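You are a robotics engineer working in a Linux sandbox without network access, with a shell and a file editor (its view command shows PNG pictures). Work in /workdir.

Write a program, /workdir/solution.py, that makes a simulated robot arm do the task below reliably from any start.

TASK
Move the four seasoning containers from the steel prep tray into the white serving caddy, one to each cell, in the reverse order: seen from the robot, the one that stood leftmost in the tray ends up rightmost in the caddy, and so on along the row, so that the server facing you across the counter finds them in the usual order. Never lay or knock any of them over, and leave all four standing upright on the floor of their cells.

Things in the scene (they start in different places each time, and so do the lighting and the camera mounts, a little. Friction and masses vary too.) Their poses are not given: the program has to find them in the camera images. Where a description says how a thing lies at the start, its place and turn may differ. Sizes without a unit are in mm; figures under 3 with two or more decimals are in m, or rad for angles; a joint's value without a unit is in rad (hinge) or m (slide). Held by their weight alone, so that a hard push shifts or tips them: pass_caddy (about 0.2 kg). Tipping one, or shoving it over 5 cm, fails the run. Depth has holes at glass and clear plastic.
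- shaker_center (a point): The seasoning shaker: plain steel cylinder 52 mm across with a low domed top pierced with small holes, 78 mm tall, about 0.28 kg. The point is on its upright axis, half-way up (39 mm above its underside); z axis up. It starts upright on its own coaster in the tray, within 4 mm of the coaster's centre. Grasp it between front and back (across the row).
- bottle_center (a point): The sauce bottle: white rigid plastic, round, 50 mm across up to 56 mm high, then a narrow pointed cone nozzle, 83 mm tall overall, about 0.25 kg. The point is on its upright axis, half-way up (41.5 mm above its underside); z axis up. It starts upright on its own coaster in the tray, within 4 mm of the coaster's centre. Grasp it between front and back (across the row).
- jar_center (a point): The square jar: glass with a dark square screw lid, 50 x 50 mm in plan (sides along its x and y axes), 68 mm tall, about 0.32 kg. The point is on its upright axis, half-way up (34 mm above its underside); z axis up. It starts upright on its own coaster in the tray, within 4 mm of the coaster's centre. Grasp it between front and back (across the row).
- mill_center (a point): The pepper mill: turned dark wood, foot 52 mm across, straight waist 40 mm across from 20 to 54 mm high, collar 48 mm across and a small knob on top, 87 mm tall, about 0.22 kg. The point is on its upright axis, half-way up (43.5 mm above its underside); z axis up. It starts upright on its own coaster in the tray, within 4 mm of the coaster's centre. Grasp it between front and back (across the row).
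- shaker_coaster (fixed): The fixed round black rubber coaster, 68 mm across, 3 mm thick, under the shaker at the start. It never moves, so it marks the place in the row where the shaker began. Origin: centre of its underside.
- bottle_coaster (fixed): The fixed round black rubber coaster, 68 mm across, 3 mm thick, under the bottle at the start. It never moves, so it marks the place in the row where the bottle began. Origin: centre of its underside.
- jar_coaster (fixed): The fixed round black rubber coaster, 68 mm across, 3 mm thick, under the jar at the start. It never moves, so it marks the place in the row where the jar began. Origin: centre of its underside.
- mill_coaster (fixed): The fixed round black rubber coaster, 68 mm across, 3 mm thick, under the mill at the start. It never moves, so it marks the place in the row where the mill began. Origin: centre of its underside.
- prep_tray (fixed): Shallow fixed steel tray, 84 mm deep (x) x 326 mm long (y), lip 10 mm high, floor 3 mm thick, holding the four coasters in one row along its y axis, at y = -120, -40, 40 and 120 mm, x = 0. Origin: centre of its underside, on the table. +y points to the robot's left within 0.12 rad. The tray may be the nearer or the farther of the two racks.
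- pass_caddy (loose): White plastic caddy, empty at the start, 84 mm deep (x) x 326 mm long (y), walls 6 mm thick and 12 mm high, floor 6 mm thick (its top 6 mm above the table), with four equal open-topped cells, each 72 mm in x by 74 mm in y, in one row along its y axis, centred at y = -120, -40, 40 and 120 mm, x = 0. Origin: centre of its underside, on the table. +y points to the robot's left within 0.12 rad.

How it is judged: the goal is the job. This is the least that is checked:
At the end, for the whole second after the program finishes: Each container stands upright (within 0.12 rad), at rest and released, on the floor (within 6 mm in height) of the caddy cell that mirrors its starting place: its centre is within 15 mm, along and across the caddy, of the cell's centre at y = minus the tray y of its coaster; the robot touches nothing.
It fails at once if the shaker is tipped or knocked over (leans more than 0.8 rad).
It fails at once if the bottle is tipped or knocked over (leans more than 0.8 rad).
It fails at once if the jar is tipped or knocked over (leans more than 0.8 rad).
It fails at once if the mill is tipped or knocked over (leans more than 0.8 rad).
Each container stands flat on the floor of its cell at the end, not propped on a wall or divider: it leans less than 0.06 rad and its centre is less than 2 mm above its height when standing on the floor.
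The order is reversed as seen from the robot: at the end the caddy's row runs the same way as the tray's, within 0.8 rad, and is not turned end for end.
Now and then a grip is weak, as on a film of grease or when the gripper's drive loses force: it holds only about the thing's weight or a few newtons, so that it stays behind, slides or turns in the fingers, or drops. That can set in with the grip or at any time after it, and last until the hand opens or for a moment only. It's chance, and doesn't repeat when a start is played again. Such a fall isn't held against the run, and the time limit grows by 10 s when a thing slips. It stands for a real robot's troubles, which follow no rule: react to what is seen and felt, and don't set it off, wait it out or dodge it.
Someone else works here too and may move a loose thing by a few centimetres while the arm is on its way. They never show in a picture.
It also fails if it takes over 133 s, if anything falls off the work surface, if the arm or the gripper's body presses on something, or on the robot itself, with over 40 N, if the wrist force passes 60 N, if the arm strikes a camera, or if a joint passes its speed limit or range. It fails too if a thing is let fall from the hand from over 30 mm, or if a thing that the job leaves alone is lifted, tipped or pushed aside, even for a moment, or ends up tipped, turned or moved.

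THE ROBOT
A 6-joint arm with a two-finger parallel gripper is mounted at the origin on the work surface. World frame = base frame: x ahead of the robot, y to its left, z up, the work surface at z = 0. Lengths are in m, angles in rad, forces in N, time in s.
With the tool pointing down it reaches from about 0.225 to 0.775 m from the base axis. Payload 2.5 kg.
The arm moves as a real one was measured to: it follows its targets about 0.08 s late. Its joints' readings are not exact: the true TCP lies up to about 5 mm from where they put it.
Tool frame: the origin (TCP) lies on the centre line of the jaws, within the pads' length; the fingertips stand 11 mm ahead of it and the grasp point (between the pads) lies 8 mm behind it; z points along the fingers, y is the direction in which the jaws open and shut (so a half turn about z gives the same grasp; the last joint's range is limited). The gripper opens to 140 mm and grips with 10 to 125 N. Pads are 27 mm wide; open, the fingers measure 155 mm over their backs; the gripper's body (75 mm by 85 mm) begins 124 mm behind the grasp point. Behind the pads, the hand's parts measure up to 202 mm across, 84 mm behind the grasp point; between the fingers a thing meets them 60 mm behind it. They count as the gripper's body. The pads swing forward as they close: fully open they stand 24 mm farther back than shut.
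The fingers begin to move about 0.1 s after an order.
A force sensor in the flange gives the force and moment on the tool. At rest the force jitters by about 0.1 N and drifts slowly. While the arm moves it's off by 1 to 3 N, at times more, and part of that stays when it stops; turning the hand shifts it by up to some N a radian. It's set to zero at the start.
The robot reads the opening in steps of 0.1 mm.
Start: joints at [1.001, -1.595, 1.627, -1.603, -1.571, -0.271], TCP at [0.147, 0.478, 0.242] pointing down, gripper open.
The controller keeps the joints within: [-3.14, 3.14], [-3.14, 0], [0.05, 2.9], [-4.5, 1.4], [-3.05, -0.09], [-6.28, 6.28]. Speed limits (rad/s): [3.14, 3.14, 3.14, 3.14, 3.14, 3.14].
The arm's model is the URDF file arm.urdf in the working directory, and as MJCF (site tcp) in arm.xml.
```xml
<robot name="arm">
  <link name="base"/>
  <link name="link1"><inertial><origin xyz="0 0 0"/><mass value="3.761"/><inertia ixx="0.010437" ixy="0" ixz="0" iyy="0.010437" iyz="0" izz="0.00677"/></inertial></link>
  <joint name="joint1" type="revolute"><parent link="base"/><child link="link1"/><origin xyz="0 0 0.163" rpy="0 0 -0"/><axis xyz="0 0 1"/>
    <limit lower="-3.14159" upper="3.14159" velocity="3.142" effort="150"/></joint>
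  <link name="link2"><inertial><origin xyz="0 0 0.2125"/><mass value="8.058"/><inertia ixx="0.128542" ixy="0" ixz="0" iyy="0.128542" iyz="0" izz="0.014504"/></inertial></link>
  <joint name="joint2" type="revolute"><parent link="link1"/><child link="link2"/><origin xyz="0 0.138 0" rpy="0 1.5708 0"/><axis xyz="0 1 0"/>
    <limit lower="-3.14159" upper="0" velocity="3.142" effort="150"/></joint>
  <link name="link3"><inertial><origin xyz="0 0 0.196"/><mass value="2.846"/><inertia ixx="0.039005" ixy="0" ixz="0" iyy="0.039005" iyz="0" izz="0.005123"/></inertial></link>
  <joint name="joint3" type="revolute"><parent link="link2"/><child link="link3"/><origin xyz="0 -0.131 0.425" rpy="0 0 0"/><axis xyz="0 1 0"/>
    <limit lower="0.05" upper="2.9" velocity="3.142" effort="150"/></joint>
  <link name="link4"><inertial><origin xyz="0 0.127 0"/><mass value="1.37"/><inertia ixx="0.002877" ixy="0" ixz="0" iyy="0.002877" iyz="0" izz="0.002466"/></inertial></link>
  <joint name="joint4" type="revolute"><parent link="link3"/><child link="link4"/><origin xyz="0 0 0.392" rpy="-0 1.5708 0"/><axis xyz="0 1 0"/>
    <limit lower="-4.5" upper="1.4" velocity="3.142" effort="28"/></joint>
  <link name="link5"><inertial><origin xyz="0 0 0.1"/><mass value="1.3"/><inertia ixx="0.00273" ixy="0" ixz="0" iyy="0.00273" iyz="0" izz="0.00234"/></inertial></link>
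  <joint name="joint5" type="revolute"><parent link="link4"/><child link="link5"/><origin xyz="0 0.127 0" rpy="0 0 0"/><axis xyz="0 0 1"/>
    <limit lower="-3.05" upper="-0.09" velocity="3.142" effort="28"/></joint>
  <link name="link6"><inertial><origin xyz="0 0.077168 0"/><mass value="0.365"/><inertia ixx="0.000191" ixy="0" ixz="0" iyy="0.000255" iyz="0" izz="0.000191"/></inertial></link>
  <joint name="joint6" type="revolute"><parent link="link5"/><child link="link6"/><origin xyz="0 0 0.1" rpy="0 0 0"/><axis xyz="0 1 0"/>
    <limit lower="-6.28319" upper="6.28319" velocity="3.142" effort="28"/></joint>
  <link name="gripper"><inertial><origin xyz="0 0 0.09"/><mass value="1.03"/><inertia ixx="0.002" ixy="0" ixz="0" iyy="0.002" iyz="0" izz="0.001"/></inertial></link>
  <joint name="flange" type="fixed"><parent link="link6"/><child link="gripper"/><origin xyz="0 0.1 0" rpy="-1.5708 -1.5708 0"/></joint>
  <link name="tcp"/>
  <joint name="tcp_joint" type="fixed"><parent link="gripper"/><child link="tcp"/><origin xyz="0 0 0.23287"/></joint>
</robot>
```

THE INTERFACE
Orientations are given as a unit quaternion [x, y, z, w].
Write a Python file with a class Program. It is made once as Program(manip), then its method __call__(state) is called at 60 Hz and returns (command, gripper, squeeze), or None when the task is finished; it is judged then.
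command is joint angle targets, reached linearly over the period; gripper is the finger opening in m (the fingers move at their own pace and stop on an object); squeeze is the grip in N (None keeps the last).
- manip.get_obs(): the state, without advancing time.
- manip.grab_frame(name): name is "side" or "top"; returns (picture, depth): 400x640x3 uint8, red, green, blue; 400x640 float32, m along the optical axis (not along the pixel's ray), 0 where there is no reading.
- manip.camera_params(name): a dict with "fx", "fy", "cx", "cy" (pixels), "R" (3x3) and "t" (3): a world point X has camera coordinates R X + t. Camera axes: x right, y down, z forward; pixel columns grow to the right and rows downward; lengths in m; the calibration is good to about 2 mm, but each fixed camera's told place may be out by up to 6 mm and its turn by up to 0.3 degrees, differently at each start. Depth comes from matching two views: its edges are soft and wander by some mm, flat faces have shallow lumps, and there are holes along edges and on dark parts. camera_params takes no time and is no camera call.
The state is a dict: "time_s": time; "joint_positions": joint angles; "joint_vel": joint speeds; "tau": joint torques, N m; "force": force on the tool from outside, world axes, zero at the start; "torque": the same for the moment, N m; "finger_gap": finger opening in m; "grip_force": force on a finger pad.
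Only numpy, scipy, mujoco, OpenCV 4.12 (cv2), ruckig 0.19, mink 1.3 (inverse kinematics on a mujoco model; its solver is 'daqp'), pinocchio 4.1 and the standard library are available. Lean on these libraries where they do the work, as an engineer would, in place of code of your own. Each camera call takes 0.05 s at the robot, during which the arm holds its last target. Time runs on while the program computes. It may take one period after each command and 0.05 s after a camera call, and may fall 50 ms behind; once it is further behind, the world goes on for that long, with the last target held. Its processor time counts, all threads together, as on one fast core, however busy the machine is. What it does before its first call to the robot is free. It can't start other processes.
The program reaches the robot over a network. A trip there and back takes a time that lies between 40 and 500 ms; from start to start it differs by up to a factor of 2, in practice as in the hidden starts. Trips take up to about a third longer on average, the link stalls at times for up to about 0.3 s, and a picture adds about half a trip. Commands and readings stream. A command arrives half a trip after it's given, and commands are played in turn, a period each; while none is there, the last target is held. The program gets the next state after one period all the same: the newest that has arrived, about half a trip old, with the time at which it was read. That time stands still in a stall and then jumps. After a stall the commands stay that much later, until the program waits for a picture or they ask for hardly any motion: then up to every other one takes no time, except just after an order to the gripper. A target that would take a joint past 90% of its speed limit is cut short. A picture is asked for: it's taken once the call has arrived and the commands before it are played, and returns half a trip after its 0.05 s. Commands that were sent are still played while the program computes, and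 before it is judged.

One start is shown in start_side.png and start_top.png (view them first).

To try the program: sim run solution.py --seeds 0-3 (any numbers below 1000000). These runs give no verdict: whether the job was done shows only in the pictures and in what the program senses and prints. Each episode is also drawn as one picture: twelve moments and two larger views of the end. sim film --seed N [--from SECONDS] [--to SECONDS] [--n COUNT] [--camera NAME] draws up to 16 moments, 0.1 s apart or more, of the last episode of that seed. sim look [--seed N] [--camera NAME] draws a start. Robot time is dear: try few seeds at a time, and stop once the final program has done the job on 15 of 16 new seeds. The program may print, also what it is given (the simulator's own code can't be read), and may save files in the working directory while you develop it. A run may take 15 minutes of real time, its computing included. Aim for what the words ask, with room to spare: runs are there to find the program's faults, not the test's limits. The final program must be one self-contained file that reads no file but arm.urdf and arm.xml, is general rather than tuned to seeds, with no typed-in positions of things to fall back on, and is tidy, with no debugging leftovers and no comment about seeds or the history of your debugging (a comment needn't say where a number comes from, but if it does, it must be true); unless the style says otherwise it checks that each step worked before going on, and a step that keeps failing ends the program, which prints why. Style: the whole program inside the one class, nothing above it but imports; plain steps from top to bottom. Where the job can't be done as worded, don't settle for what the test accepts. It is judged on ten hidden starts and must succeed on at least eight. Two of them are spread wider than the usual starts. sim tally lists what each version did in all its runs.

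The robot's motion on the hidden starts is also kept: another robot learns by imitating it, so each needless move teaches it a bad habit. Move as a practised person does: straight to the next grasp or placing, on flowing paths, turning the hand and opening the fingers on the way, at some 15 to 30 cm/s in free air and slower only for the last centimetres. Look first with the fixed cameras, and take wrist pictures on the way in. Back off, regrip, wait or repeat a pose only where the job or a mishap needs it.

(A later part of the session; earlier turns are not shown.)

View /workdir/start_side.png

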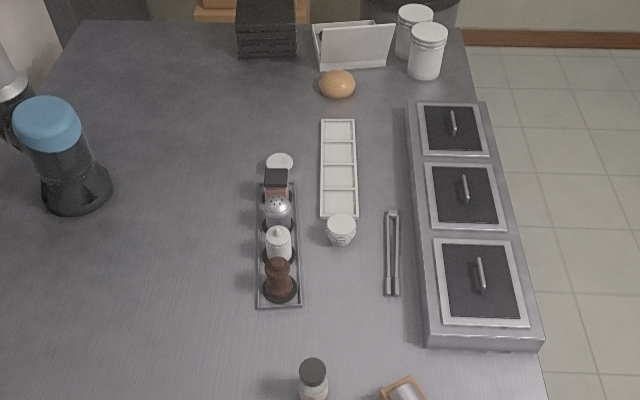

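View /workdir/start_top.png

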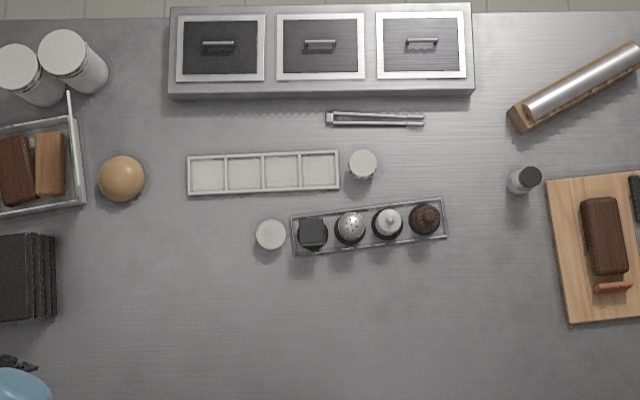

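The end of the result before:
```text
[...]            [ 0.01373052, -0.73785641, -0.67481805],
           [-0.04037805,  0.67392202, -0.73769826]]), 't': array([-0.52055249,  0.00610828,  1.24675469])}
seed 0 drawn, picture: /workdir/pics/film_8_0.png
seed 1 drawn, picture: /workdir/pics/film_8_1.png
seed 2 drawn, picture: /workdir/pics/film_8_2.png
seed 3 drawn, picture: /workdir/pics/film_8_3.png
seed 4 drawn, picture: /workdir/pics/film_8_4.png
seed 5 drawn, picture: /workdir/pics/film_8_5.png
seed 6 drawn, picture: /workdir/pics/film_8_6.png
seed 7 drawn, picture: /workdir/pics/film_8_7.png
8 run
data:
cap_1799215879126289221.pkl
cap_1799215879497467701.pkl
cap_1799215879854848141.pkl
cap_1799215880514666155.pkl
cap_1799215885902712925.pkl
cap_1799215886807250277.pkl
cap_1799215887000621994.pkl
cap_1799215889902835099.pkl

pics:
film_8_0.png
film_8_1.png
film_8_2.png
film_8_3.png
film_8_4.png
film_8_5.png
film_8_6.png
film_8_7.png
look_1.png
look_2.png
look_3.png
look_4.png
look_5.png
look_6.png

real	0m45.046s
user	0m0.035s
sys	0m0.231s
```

```bash
cd /workdir; cat > common.py <<'E'
import pickle,glob,numpy as np,cv2
T={0:-0.04020301,1:-0.0198842,2:-0.05149278,3:-0.02983878,4:-0.02804724,5:-0.03329941,6:-0.05039779,7:-0.03412714}
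D={}
for f in sorted(glob.glob('data/cap_*.pkl')):
    d=pickle.load(open(f,'rb'))
    k=[k for k,v in T.items() if abs(v-d['top']['t'][0])<1e-6]
    D[k[0] if k else 100+len(D)]=d
def cloud(dep,c):
    v,u=np.mgrid[:400,:640]
    P=np.stack([(u-c['cx'])/c['fx']*dep,(v-c['cy'])/c['fy']*dep,dep],-1)
    return (P-c['t'])@c['R']
E
python3 -c "
from common import *
for cam,sl in (('top',np.s_[90:290,150:480]),('side',np.s_[100:340,210:420])):
  rows=[]
  for s in ((0,1,2) if cam=='top' else (0,1)):
    d=D[s]; im,dep=d[cam,0]; P=cloud(dep,d[cam]); z=P[...,2]
    h=cv2.applyColorMap(np.clip((z+0.01)/0.1*255,0,255).astype('u1'),cv2.COLORMAP_TURBO); h[dep==0]=0
    rows.append(np.hstack([im[...,::-1][sl],h[sl]]))
    print(np.median(z[dep>0]), np.std((dep-d[cam,1][1])[(dep>0)&(d[cam,1][1]>0)]), -d[cam]['R'].T@d[cam]['t'])
  cv2.imwrite(cam+'.png',cv2.resize(np.vstack(rows),None,fx=2.5,fy=2.5,interpolation=cv2.INTER_NEAREST))
"
```

View /workdir/top.png

View /workdir/side.png

View /workdir/pics/film_8_3.png

```text
0.004928125664123532 0.0051340656 [ 0.35330499 -0.04067409  1.18644011]
0.0027987627131917884 0.005049809 [ 0.3349101  -0.03042022  1.20815185]
0.008282700369566576 0.004765817 [ 0.34617687 -0.01394571  1.21503093]
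0.00028166285920807704 0.008547673 [ 0.58805015 -0.8126079   0.89343357]
0.003069904910324498 0.007361429 [ 0.58725849 -0.79794011  0.9089274 ]
```

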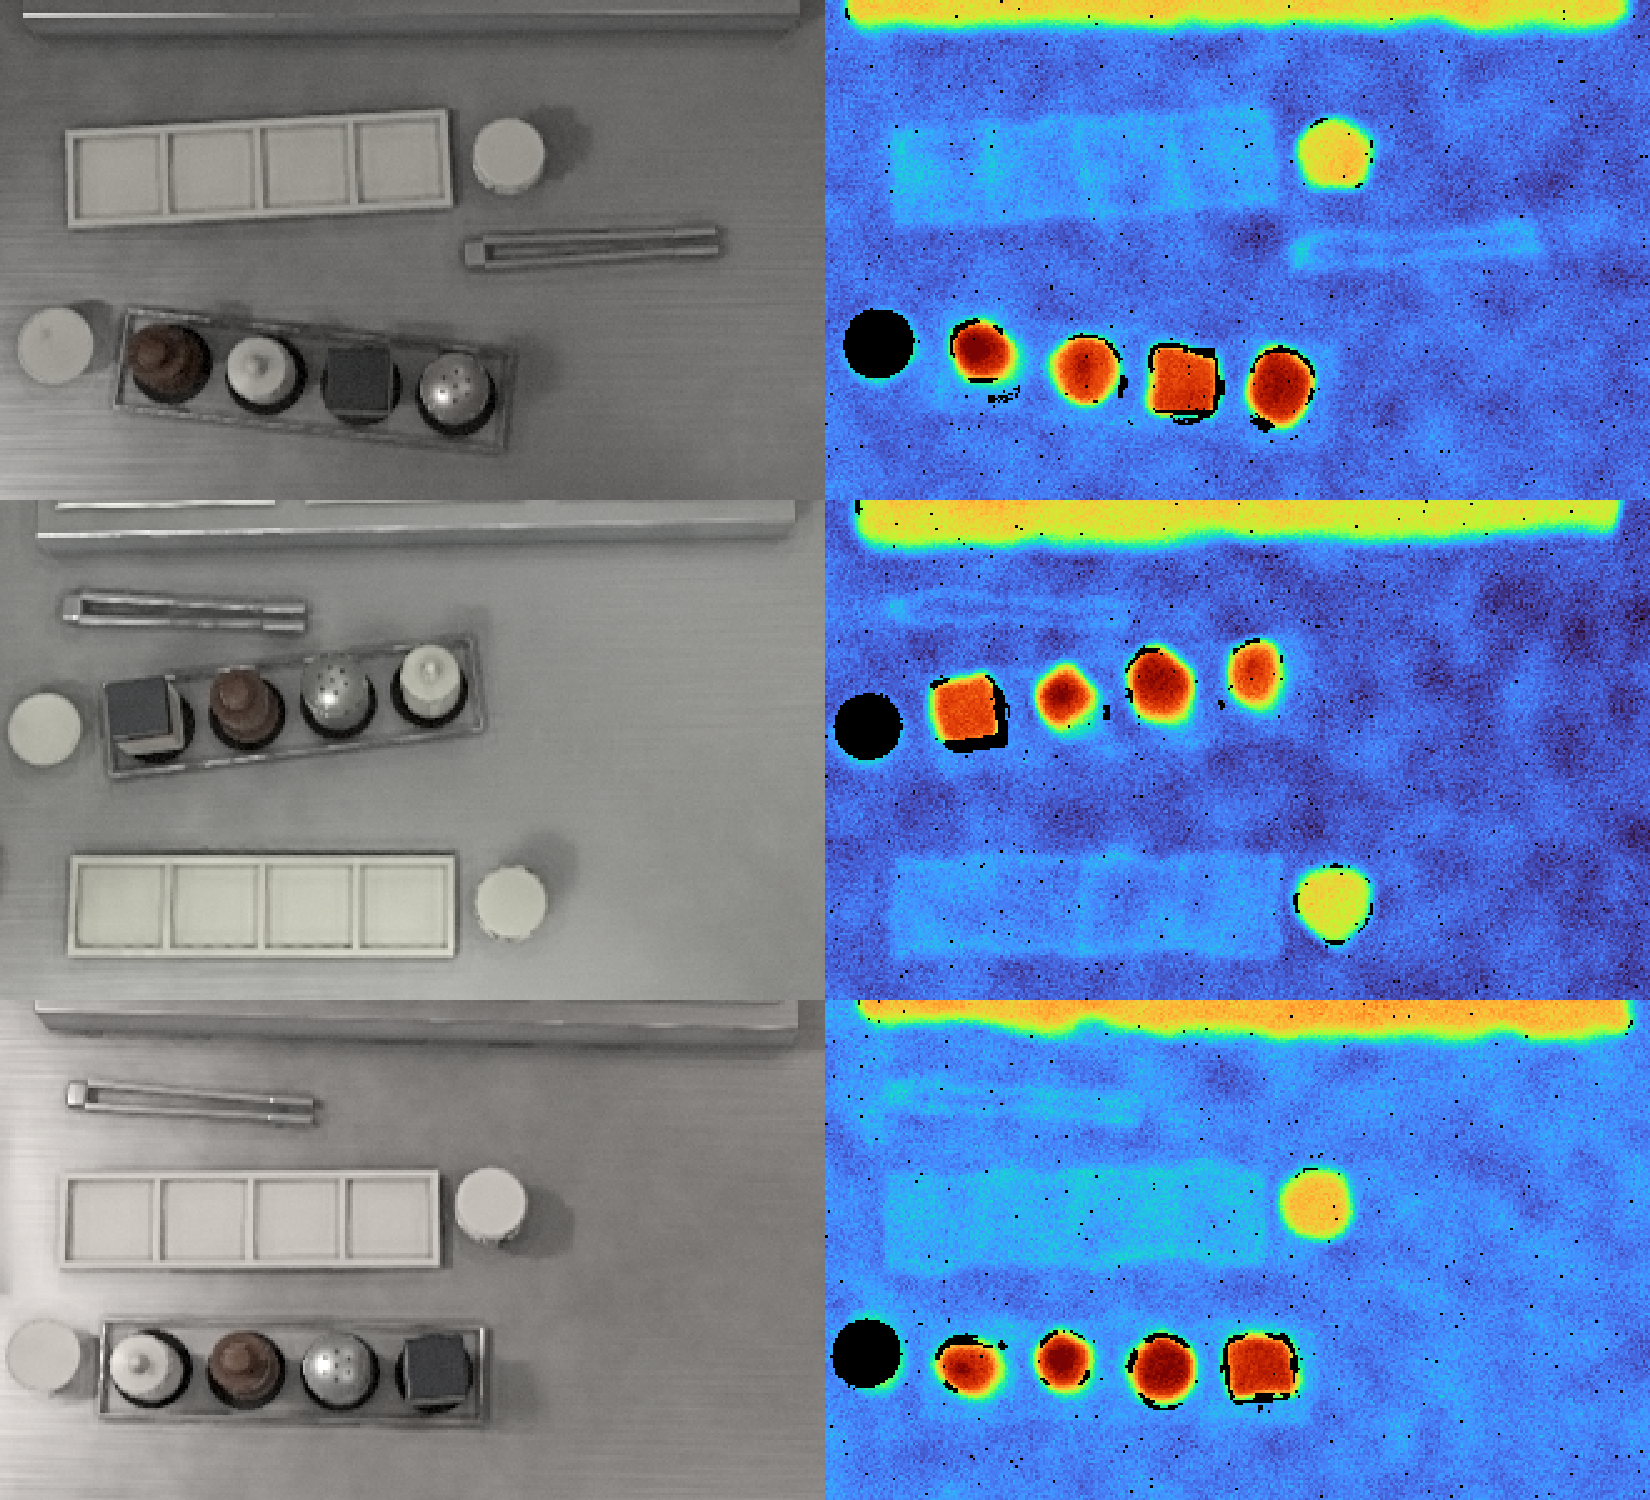

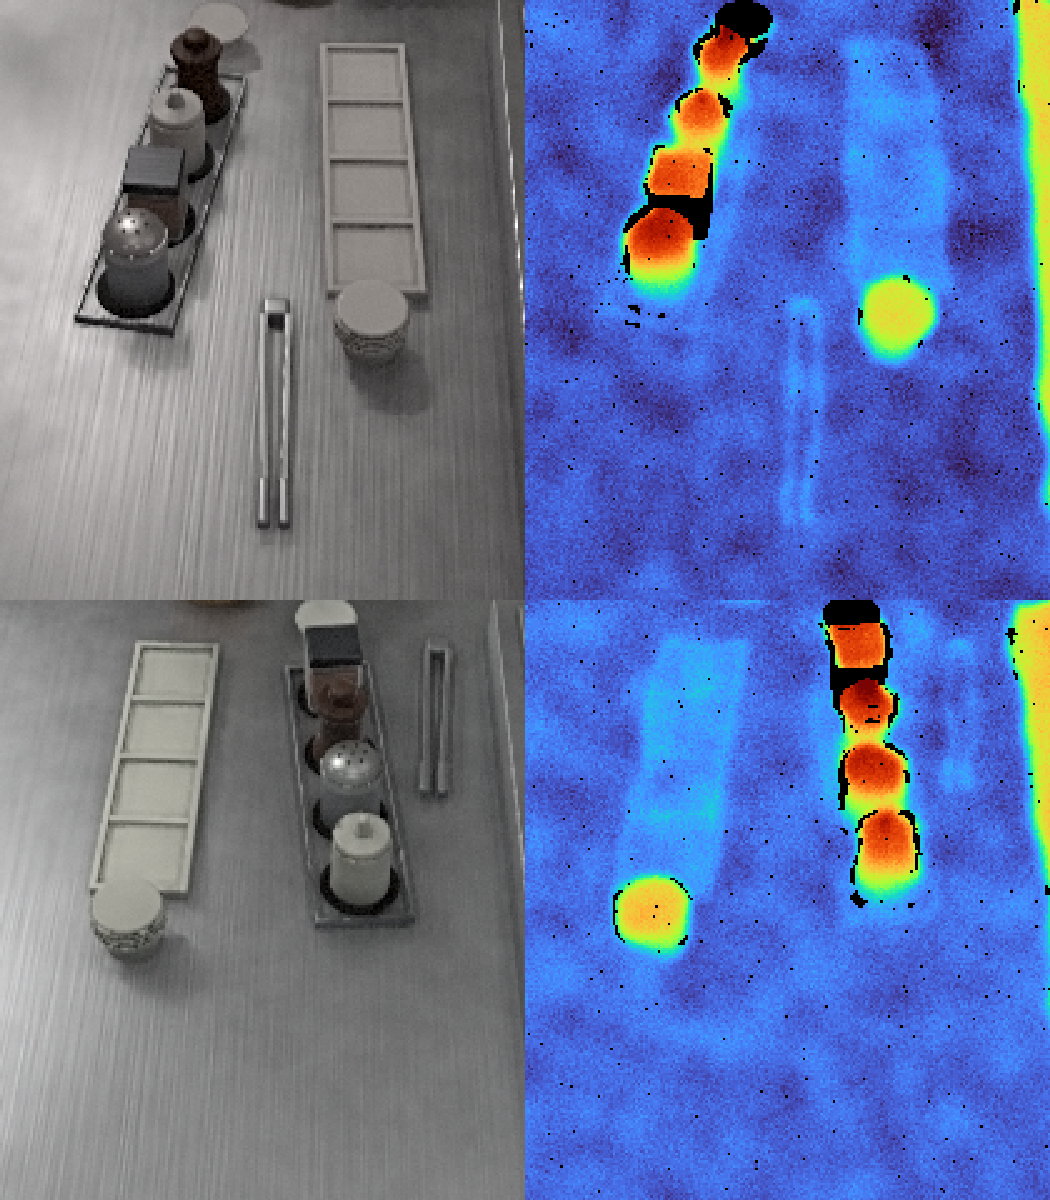

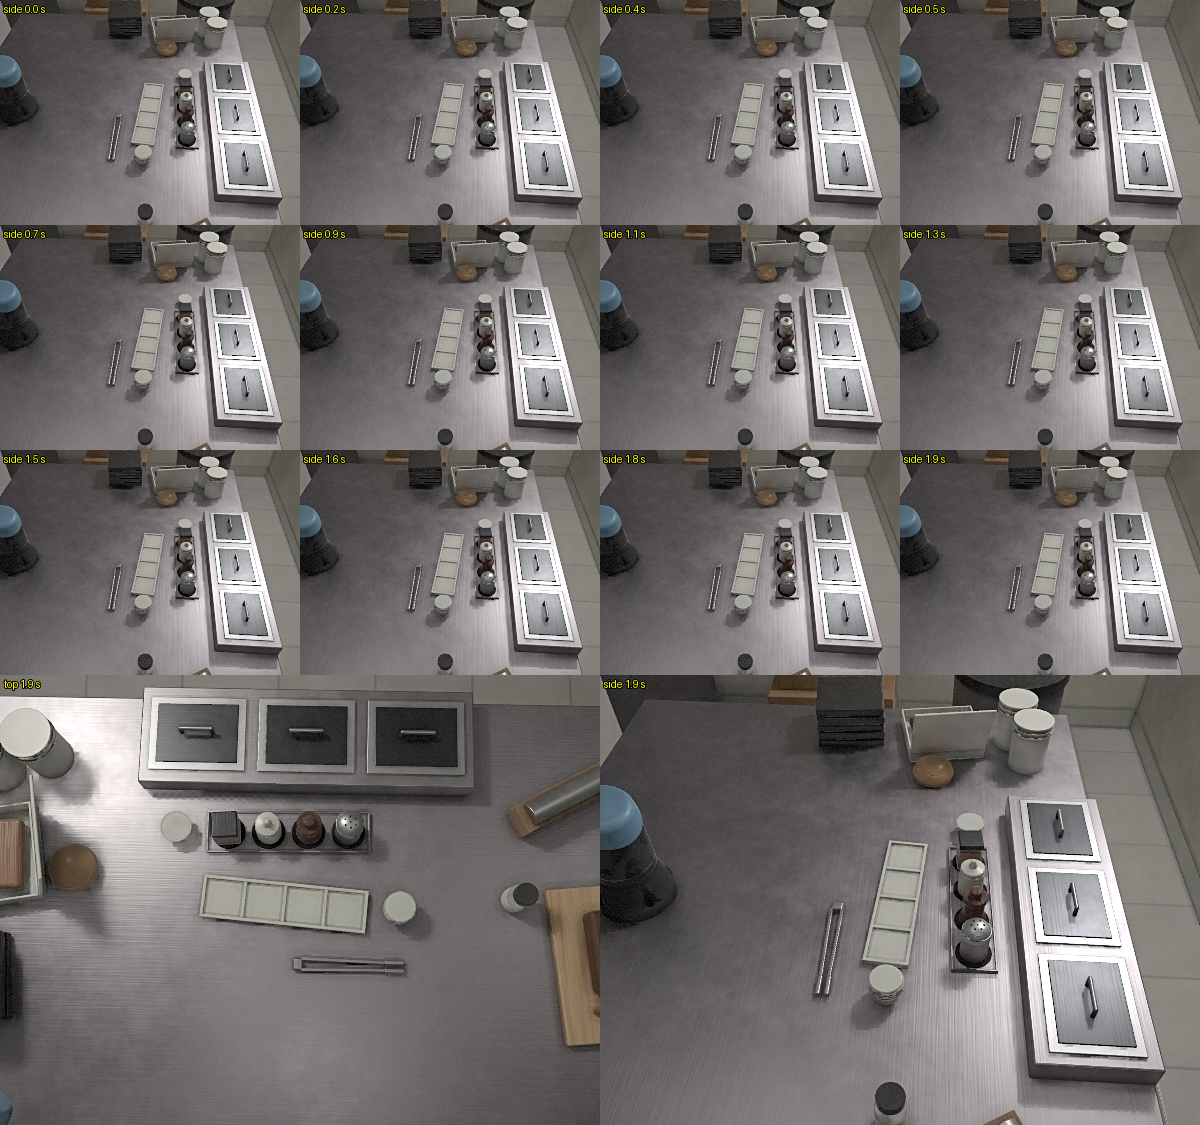

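```bash
cd /workdir; python3 -c "
from common import *
def z(s,c,x,y,w,h,f): 
  im=D[s][c,0][0][y:y+h,x:x+w,::-1]
  im=(255*(im/255.)**0.7).astype('u1')
  return cv2.resize(im,None,fx=f,fy=f,interpolation=cv2.INTER_CUBIC)
a=np.hstack([z(0,'side',235,95,80,145,6),z(5,'side',295,160,80,145,6),z(4,'side',250,150,80,145,6)])
b=np.vstack([z(0,'top',150,205,240,70,6),z(1,'top',150,135,240,70,6)])
cv2.imwrite('m.png',np.vstack([a,b]))
for s in range(8):
  d=D[s]
  for c in ('top','side'):
    P=cloud(d[c,0][1],d[c]); Q=cloud(d[c,1][1],d[c]);ok=(d[c,0][1]>0)&(d[c,1][1]>0)&(abs(P[...,2])<.02)&(P[...,0]>.2)&(P[...,0]<.75)&(abs(P[...,1])<.35)
    p=P[ok]
    for i in range(5):
      A=np.c_[p[:,0]-.55,p[:,1],np.ones(len(p))]; w=np.linalg.lstsq(A,p[:,2],rcond=None)[0]; p=p[abs(A@w-p[:,2])<.005]
    df=cv2.GaussianBlur(np.where(ok,P[...,2]-Q[...,2],0),(0,0),4)
    print(s,c,(w*1000).round(1),df[ok].std()*1000)
"
```

View /workdir/m.png

```text
0 top [1.5 3.4 3.9] 1.215730831974568
0 side [-2.5  3.8  0.4] 1.4166986126760517
1 top [0.4 5.7 1.8] 1.21797930781316
1 side [-1.9  1.8  3.1] 1.2983745327765095
2 top [4.8 1.7 7.6] 1.1745020603667378
2 side [ 6.6  4.1 -5.4] 1.3243757316283942
3 top [ 2.  -3.8 -3.6] 1.2203891330611918
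3 side [ 1.4 -3.4 -7.5] 1.2349336028937072
4 top [ 3.4  2.3 -2.3] 1.164062985686476
4 side [-1.3  3.5  1.7] 1.4184297193213173
5 top [-0.3 -0.1  2.8] 1.0906873635285623
5 side [2.6 2.4 5.9] 1.3415335137446671
6 top [ 3.3 -0.1  3.1] 1.2613587074899824
6 side [5.7 1.1 6.6] 1.2946063441495184
7 top [6.8 0.9 4.1] 1.2196303817307321
7 side [0.3 1.7 2.7] 1.3309278623353318
```

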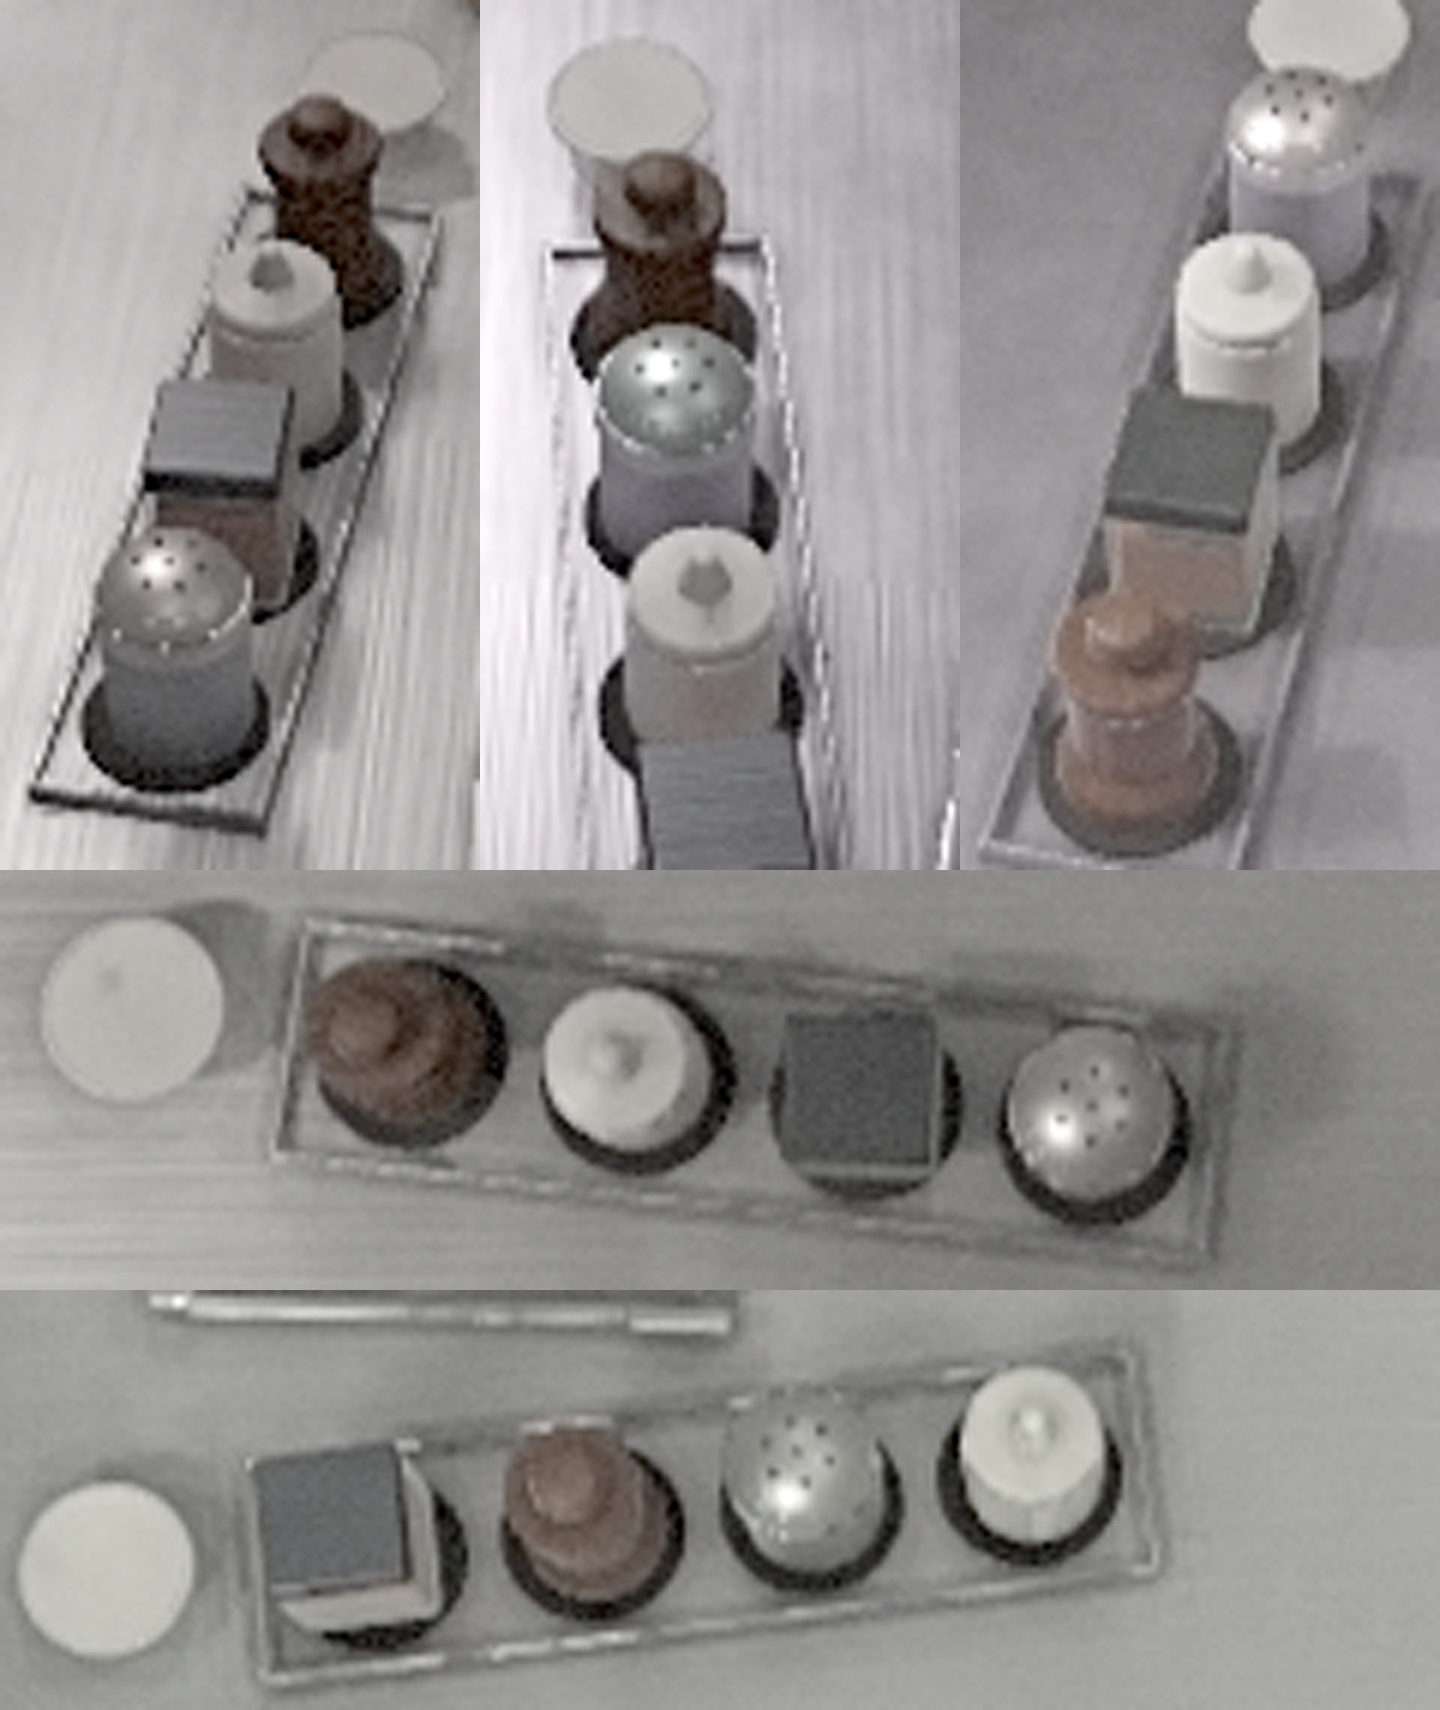

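```bash
cd /workdir; cat > perc.py <<'E'
import numpy as np, cv2
from types import SimpleNamespace
from scipy.spatial.transform import Rotation
from scipy.optimize import linear_sum_assignment
class P:
    # Outline of each container as (radius or half side, height) in mm, from the foot up.
    PROFILES = {
        "shaker": [(26, 0), (26, 65), (22, 71), (12, 76), (0, 78)],
        "bottle": [(25, 0), (25, 56), (23, 57), (23, 63), (6, 63.1), (0, 83)],
        "jar": [(25, 0), (25, 58), (24, 58.1), (24, 68), (0, 68.1)],
        "mill": [(26, 0), (26, 10), (20, 20), (20, 54), (24, 60), (24, 68), (9, 72), (9, 83), (0, 87)],
    }
    ROW = np.array([-0.12, -0.04, 0.04, 0.12])
    FLOOR = 0.006
    RIM = 0.012

    @staticmethod
    def turn(yaw):
        return Rotation.from_euler("z", yaw).as_matrix()

    @staticmethod
    def project(cam, points):
        p = (points - cam.centre) @ cam.R.T
        return p[..., :2] / p[..., 2:] * cam.f + cam.c, p[..., 2]

    @staticmethod
    def sample(image, uv, mode=cv2.INTER_LINEAR):
        return cv2.remap(image, uv.astype(np.float32), None, mode)

    def camera(self, p):
        R = np.array(p["R"]); f=np.array([p["fx"], p["fy"]]); c=np.array([p["cx"], p["cy"]])
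        v,u=np.mgrid[:400,:640]
        rays=np.dstack([(u-c[0])/f[0],(v-c[1])/f[1],np.ones(u.shape)]).astype(np.float32)
        return SimpleNamespace(R=R, centre=-R.T @ p["t"], f=f, c=c, rays=rays)

    def cloud(self, cam, depth):
        return (cam.rays * depth[..., None]) @ cam.R.astype(np.float32) + cam.centre.astype(np.float32)

    def level(self, cam, depth):
        p = self.cloud(cam, depth)[::3, ::3][depth[::3, ::3] > 0].astype(float)
        p = p[(np.abs(p[:, 2]) < 0.02) & (np.hypot(p[:, 0], p[:, 1]) < 0.8)]
        A = np.c_[p[:, :2] - cam.centre[:2], np.ones(len(p))]
        keep = np.ones(len(p), bool)
        for band in (0.01, 0.006, 0.005, 0.005):
            plane = np.linalg.lstsq(A[keep], p[keep, 2], rcond=None)[0]
            keep = np.abs(A @ plane - p[:, 2]) < band
        cam.R = cam.R @ Rotation.from_rotvec([-plane[1], plane[0], 0]).as_matrix().T
        cam.centre[2] -= plane[2]

    def view(self, cam, frame):
        rgb, depth = frame
        log = np.log(rgb.astype(np.float32) + 20)
        return SimpleNamespace(cam=cam, rgb=rgb, depth=depth, log=cv2.GaussianBlur(log,(0,0),0.6))

    def find_caddy(self, views, centre, reach, yaws, step):
        """views summed"""
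        def grid(hx,hy):
            return np.meshgrid(np.arange(-round(hx/step),round(hx/step)+1)*step,np.arange(-round(hy/step),round(hy/step)+1)*step,indexing="ij")
        x,y=grid(0.05,0.171)
        inside=lambda d: np.clip(0.5+d/step,0,1)
        walls=inside(np.minimum(0.042-abs(x),0.163-abs(y)))
        for c in self.ROW: walls-=inside(np.minimum(0.036-abs(x),0.037-abs(y-c)))
        walls=walls.astype(np.float32)
        band=lambda im: cv2.GaussianBlur(im,(0,0),0.001/step)-cv2.GaussianBlur(im,(0,0),0.004/step)
        tpl=band(walls); tpl/=np.abs(tpl).sum()
        gx,gy=grid(0.05+reach[0],0.171+reach[1])
        g=np.dstack([gx,gy,0*gx])
        best=(-1,)
        for yaw in yaws:
            pts=g@self.turn(yaw).T+[centre[0],centre[1],self.RIM]
            feat=0
            for v in views:
                uv,d=self.project(v.cam,pts)
                f=np.tanh(band(self.sample(v.log[...,1],uv))/0.03)
                seen=self.sample(v.depth,uv,cv2.INTER_NEAREST)
                f[(seen>0)&(seen<d-0.025)]=0
                feat=feat+f/len(views)
            s=cv2.matchTemplate(feat,tpl,cv2.TM_CCORR)
            i,j=np.unravel_index(s.argmax(),s.shape)
            if s[i,j]>best[0]: best=(s[i,j],pts[i+x.shape[0]//2,j+x.shape[1]//2,:2],yaw)
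        return best

    def model(self, name, cam, base, yaw):
        """visible surface points, edge points and edge directions, relative to base"""
        prof=np.array(self.PROFILES[name])/1000
        Rz=self.turn(yaw)
        eye=(cam.centre-base)@Rz; eye/=np.linalg.norm(eye)
        order=np.inf if name=="jar" else 2
        def ring(a):
            d=np.stack([np.cos(a),np.sin(a),0*a],-1)
            return d/np.linalg.norm(d,order,axis=-1,keepdims=True)
        def visible(p):
            ray=p[:,None]+np.arange(0.004,0.09,0.003)[:,None]*eye
            r=np.interp(ray[...,2],prof[:,1],prof[:,0],right=0)
            return ~(np.linalg.norm(ray[...,:2],order,axis=-1)<r-0.0007).any(1)
        up=np.array([0,0,1.])
        a=(np.arange(32)+0.5)*np.pi/16
        sides=np.pi/4+np.arange(4)*np.pi/2 if name=="jar" else np.arctan2(eye[1],eye[0])+np.array([1,-1])*np.pi/2
        surf,edge,along=[],[],[]
        for (r0,z0),(r1,z1) in zip(prof,prof[1:]):
            n=max(1,round(np.hypot(r1-r0,z1-z0)/0.005))
            for s in (np.arange(n)+0.5)/n:
                r,z=r0+s*(r1-r0),z0+s*(z1-z0)
                k=max(3,int(r/0.0012))
                if name!="jar" or z>0.058: surf.append(ring(np.arange(k)*2*np.pi/k)*r+z*up)
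                if r0==r1:
                    edge.append(ring(sides)*r+z*up); along.append(np.tile(up,(len(sides),1)))
            if r0==r1 and r0>0.015:
                for z in ([z1] if z0>0 else [z0,z1]):
                  if z==0 or z>0.06:
                    edge.append(ring(a)*r0+z*up); along.append(ring(a+0.01)-ring(a))
        surf,edge,along=map(np.vstack,(surf,edge,along))
        k=visible(edge)
        return surf[visible(surf)]@Rz.T,edge[k]@Rz.T,along[k]@Rz.T

    def scores(self, name, v, bases, yaw, edges=True):
        base=bases.mean(0)
        surf,edge,along=self.model(name,v.cam,base,yaw)
        uv,d=self.project(v.cam,bases[:,None]+surf)
        seen=self.sample(v.depth,uv,cv2.INTER_NEAREST)
        fit=np.where(seen==0,0.3,np.exp(-((seen-d)/0.01)**2)).mean(1)
        if not edges: return fit,0
        t=self.project(v.cam,base+edge+0.001*along)[0]-self.project(v.cam,base+edge)[0]
        n=t[:,::-1]*[1,-1]/np.linalg.norm(t,axis=1,keepdims=True)*0.7
        uv=self.project(v.cam,bases[:,None]+edge)[0]
        g=np.linalg.norm(self.sample(v.log,uv+n)-self.sample(v.log,uv-n),axis=-1)
        return fit,(g/(g+0.3)).mean(1)

    @staticmethod
    def around(c,reach,step):
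        ax=[np.arange(-round(r/step),round(r/step)+1)*step for r in reach]
        return c+np.stack(np.meshgrid(*ax,indexing="ij"),-1).reshape(-1,3)

    def find(self,name,views,base,yaw,reach):
        b=self.around(base,reach,0.004)
        base=b[sum(self.scores(name,v,b,yaw,False)[0] for v in views).argmax()]
        coarse=base
        b=self.around(base,np.minimum(reach,0.007),0.001)
        s=np.mean([self.scores(name,v,b,yaw) for v in views],0)
        k=(s[0]*0.3+s[1]).argmax()
        return b[k],s[:,k],b[s[0].argmax()]

    def find_row(self,v):
        p=self.cloud(v.cam,v.depth)
        tall=((p[...,2]>0.05)&(p[...,2]<0.11)&(v.depth>0)).astype(np.uint8)
        tall=cv2.morphologyEx(tall,cv2.MORPH_OPEN,np.ones((3,3),np.uint8))
        n,lab,st,_=cv2.connectedComponentsWithStats(tall)
        blobs=[lab==i for i in range(1,n) if 120<st[i,4]<1300]
        xy=np.array([p[b][:,:2].mean(0) for b in blobs]); top=np.array([np.percentile(p[b][:,2],90) for b in blobs])
        best=(9,)
        import itertools
        for idx in itertools.combinations(np.argsort(xy[:,1]),4):
            q=xy[list(idx)]; c=q.mean(0); d=self.ROW@(q-c); d/=np.linalg.norm(d)
            err=np.abs(q-c-np.outer(self.ROW,d)).max()+max(0,0.07-top[list(idx)].min())
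            if err<best[0]: best=(err,idx,np.arctan2(-d[0],d[1]))
        err,idx,yaw=best
        col=np.array([np.median(v.rgb[blobs[i]],0) for i in idx])
        return err,xy[list(idx)],yaw,col,top[list(idx)]
E
cat > t1.py <<'E'
from common import *
from perc import P
import time,sys
np.set_printoptions(precision=1,suppress=True,linewidth=200)
p=P(); ims=[]
for s in sorted(D):
    d=D[s]; cams={c:p.camera(d[c]) for c in ('top','side')}
    if len(sys.argv)<2:
      for c in cams: p.level(cams[c],d[c,0][1])
    V={c:p.view(cams[c],d[c,0]) for c in cams}
    err,xy,yaw,col,top=p.find_row(V['top'])
    red=(col[:,0]-col[:,2])/col.sum(1); names=[None]*4; names[red.argmax()]='mill'
    for n,i in zip(('jar','shaker','bottle'),[i for i in np.argsort(col.sum(1)) if not names[i]]): names[i]=n
    print(s,'%.1f %.3f'%(err*1000,yaw),names,col.mean(1),red*100,top*1000)
    t=time.time()
    c=p.find_caddy([V['top']],xy.mean(0),(0.26,0.2),np.arange(-.2,.21,.02),0.003); t=time.time()-t
    r={k:p.find_caddy([V[k]],c[1],(0.015,0.015),c[2]+np.arange(-.02,.021,.004),0.001) for k in V}
    print('  caddy %.2f'%c[0],'t%.2f'%t,[('%.2f %.3f'%(r[k][0],r[k][2])) for k in r],r['top'][1]*1000,'row',xy.mean(0)*1000,'diff',(r['side'][1]-r['top'][1])*1000)
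    cams['side'].centre[:2]-=r['side'][1]-r['top'][1]
    row=[]
    out={k:cv2.resize(V[k].rgb[...,::-1],None,fx=4,fy=4,interpolation=cv2.INTER_CUBIC) for k in V}
    for n,q in zip(names,xy):
        f={k:p.find(n,[V[k]],np.r_[q,.006],yaw,(0.02,0.02,0)) for k in V}
        print('   %7s'%n,'edge diff',(f['side'][0]-f['top'][0])[:2]*1000,'depth diff',(f['side'][2]-f['top'][2])[:2]*1000,'vs blob',(f['top'][0][:2]-q)*1000,f['top'][1]*100,f['side'][1]*100)
        for k in V:
            e=p.model(n,cams[k],f[k][0],yaw)[1]
            for u in p.project(cams[k],e+f[k][0])[0]: cv2.circle(out[k],tuple(((u+.5)*4).astype(int)),1,(0,255,0),-1)
    u=(p.project(cams['top'],np.r_[xy.mean(0),.04])[0]*4).astype(int); a=out['top'][u[1]-130:u[1]+130,u[0]-350:u[0]+350]
    u=(p.project(cams['side'],np.r_[xy.mean(0),.04])[0]*4).astype(int); b=np.rot90(out['side'][u[1]-300:u[1]+300,u[0]-130:u[0]+130])
    ims.append(np.hstack([a,b]))
cv2.imwrite('m.png',np.vstack(ims[:6]))
E
python3 t1.py x | grep caddy; python3 t1.py
```

View /workdir/m.png

```text
  caddy 0.78 t0.09 ['0.82 0.052', '0.72 0.056'] [634.3 113.3] row [454.   63.4] diff [-7.9 -1.4]
  caddy 0.71 t0.08 ['0.77 -0.020', '0.73 -0.024'] [425.8 125.6] row [598.3  97.2] diff [  7.7 -13.2]
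  caddy 0.66 t0.09 ['0.75 0.024', '0.38 0.036'] [589.3 123.9] row [455.1  80.2] diff [-8.1  3.7]
  caddy 0.75 t0.08 ['0.79 -0.080', '0.75 -0.084'] [522.   13.6] row [666.1   9.1] diff [ 2.  -0.2]
  caddy 0.68 t0.09 ['0.77 -0.084', '0.74 -0.076'] [628.2  57.9] row [474.6 -93.3] diff [-0.4 -5. ]
  caddy 0.63 t0.08 ['0.80 0.040', '0.46 0.040'] [420.6  35.3] row [ 557.8 -144.3] diff [6.9 3.3]
  caddy 0.64 t0.08 ['0.79 -0.040', '0.75 -0.044'] [659.7 131.9] row [538.5  54.6] diff [7.3 6.7]
  caddy 0.75 t0.09 ['0.77 0.080', '0.77 0.080'] [434.5  56.6] row [571.4 112.7] diff [-3.4  4.7]
0 2.8 -0.126 ['shaker', 'jar', 'bottle', 'mill'] [ 97.   49.  143.3  50.7] [ 2.1  0.   1.9 12.5] [83.5 75.  77.9 88.2]
  caddy 0.71 t0.08 ['0.82 0.052', '0.73 0.056'] [632.  110.6] row [452.8  61.4] diff [-1.9 -2.1]
    shaker edge diff [1. 1.] depth diff [0. 3.] vs blob [-1.  1.] [43.  63.6] [75.5 56.1]
       jar edge diff [ 1. -9.] depth diff [ -2. -10.] vs blob [ 0. -1.] [56.4 46.1] [52.6 44.5]
    bottle edge diff [-1.  2.] depth diff [-1.  5.] vs blob [2. 3.] [46.4 72.8] [39.3 51.8]
      mill edge diff [-2. -2.] depth diff [-3.  4.] vs blob [-1.  1.] [60.  49.5] [45.2 58.4]
1 1.2 0.108 ['bottle', 'shaker', 'mill', 'jar'] [169.  109.7  61.3  69.7] [ 2.4  1.5 10.3 -0.5] [75.4 84.8 85.2 73.6]
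  caddy 0.71 t0.09 ['0.78 -0.020', '0.74 -0.024'] [426.6 119.2] row [599.1  91.7] diff [ 9.8 -8.2]
    bottle edge diff [-1.  0.] depth diff [-2.  2.] vs blob [0. 0.] [39.6 72.7] [63.1 68.8]
    shaker edge diff [-1.  4.] depth diff [-3.  5.] vs blob [1. 1.] [55.  56.4] [51.  42.8]
      mill edge diff [0. 1.] depth diff [-1. -3.] vs blob [0. 1.] [46.9 54.8] [45.5 39.9]
       jar edge diff [-3. -5.] depth diff [ 4. -1.] vs blob [1. 3.] [59.9 53.3] [58.6 54.9]
2 3.5 0.010 ['jar', 'shaker', 'mill', 'bottle'] [ 60.8 133.   75.7 185.3] [-1.1  1.  11.9  2.2] [75.7 83.  85.7 77.8]
  caddy 0.68 t0.09 ['0.77 0.024', '0.40 0.036'] [582.4 122.2] row [450.2  79.6] diff [-6.3  8.8]
       jar edge diff [ 6. -3.] depth diff [8. 1.] vs blob [0. 1.] [50.2 49.9] [66.2 54.1]
    shaker edge diff [14.  5.] depth diff [ 5. -5.] vs blob [-3. -2.] [36.6 69.8] [43.7 47.6]
      mill edge diff [9. 3.] depth diff [7. 4.] vs blob [ 0. -2.] [43.9 60.5] [41.9 45.6]
    bottle edge diff [9. 1.] depth diff [7. 2.] vs blob [3. 4.] [46.7 72. ] [35.6 46.1]
3 1.9 0.022 ['shaker', 'mill', 'bottle', 'jar'] [ 96.3  61.3 155.3  80. ] [ 1.4 12.5  2.1  0. ] [85.8 84.8 76.  75.7]
  caddy 0.75 t0.12 ['0.77 -0.084', '0.79 -0.084'] [521.7  18.8] row [664.7  13.4] diff [0.4 5. ]
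    shaker edge diff [0. 2.] depth diff [-1.  5.] vs blob [2. 2.] [55.7 54.1] [62.8 56.9]
      mill edge diff [0. 0.] depth diff [0. 1.] vs blob [ 2. -3.] [52.8 54.6] [44.6 44.8]
    bottle edge diff [1. 4.] depth diff [0. 6.] vs blob [3. 0.] [58.5 71.1] [41.  63.9]
       jar edge diff [-2.  1.] depth diff [ 0. -6.] vs blob [ 2. -2.] [65.  50.4] [63.9 52.7]
4 2.0 -0.113 ['mill', 'jar', 'bottle', 'shaker'] [ 93.7  95.3 208.  139.2] [11.   0.3  1.8  1.9] [89.6 76.2 77.3 83.7]
  caddy 0.66 t0.09 ['0.79 -0.084', '0.74 -0.076'] [627.8  56.2] row [473.1 -95.9] diff [ 2.5 -6.2]
      mill edge diff [ 2. -1.] depth diff [-2. -2.] vs blob [-2.  0.] [55.4 58.8] [62.2 35.5]
       jar edge diff [ 1. -2.] depth diff [-3. -8.] vs blob [-1. -2.] [59.  47.2] [60.8 45. ]
    bottle edge diff [-1.  2.] depth diff [-4.  0.] vs blob [ 0. -2.] [52.1 71.2] [42.5 58.7]
    shaker edge diff [-1.  2.] depth diff [-9.  3.] vs blob [-3. -1.] [31.5 60. ] [61.2 41.1]
5 2.0 0.092 ['jar', 'bottle', 'shaker', 'mill'] [ 30.7 127.3  77.7  38. ] [ 0.   1.3  0.4 15.8] [73.8 77.7 83.8 86.8]
  caddy 0.61 t0.10 ['0.77 0.040', '0.47 0.040'] [421.   34.4] row [ 558.3 -145.2] diff [ 6.2 -3.8]
       jar edge diff [-8.  3.] depth diff [-12.   0.] vs blob [ 2. -6.] [56.5 48.8] [57.3 64.1]
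    bottle edge diff [-10.   2.] depth diff [-12.   3.] vs blob [4. 0.] [53.7 72.9] [59.  52.8]
    shaker edge diff [-2.  0.] depth diff [-5.  4.] vs blob [-5.  1.] [35.6 65.6] [51.3 62. ]
      mill edge diff [-9.  0.] depth diff [-12.   5.] vs blob [0. 0.] [46.7 56.2] [48.4 59.8]
6 2.6 -0.033 ['shaker', 'bottle', 'mill', 'jar'] [120.3 156.3  70.   63.3] [1.4 2.1 8.6 1.1] [84.7 77.4 87.9 74.6]
  caddy 0.70 t0.12 ['0.80 -0.040', '0.72 -0.044'] [658.  133.6] row [536.8  56.4] diff [ 3.9 -2.2]
    shaker edge diff [1. 5.] depth diff [-2.  7.] vs blob [-1. -1.] [45.4 58.5] [60.  54.9]
    bottle edge diff [0. 1.] depth diff [-1. -1.] vs blob [3. 2.] [50.1 67.7] [38.3 63.3]
      mill edge diff [0. 1.] depth diff [0. 7.] vs blob [0. 0.] [51.5 46.7] [44.3 40.8]
       jar edge diff [-1. -4.] depth diff [0. 0.] vs blob [ 3. -1.] [65.5 42.2] [44.1 60.2]
7 1.0 -0.061 ['bottle', 'mill', 'shaker', 'jar'] [185.2  81.  138.5  86.7] [ 1.2 11.1  0.5 -0.8] [77.3 87.5 82.5 74.2]
  caddy 0.71 t0.11 ['0.77 0.080', '0.76 0.080'] [426.2  56.4] row [564.2 112.6] diff [4.8 2.4]
    bottle edge diff [-1.  1.] depth diff [-4.  5.] vs blob [0. 2.] [41.8 71.6] [62.1 66.5]
      mill edge diff [-1.  3.] depth diff [-8.  7.] vs blob [ 2. -3.] [55.7 48.7] [44.6 41.7]
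    shaker edge diff [0. 6.] depth diff [-5.  0.] vs blob [1. 2.] [45.5 55.1] [43.5 43.6]
       jar edge diff [-2. -4.] depth diff [-7.  1.] vs blob [1. 1.] [69.4 50.2] [50.8 50.3]
```

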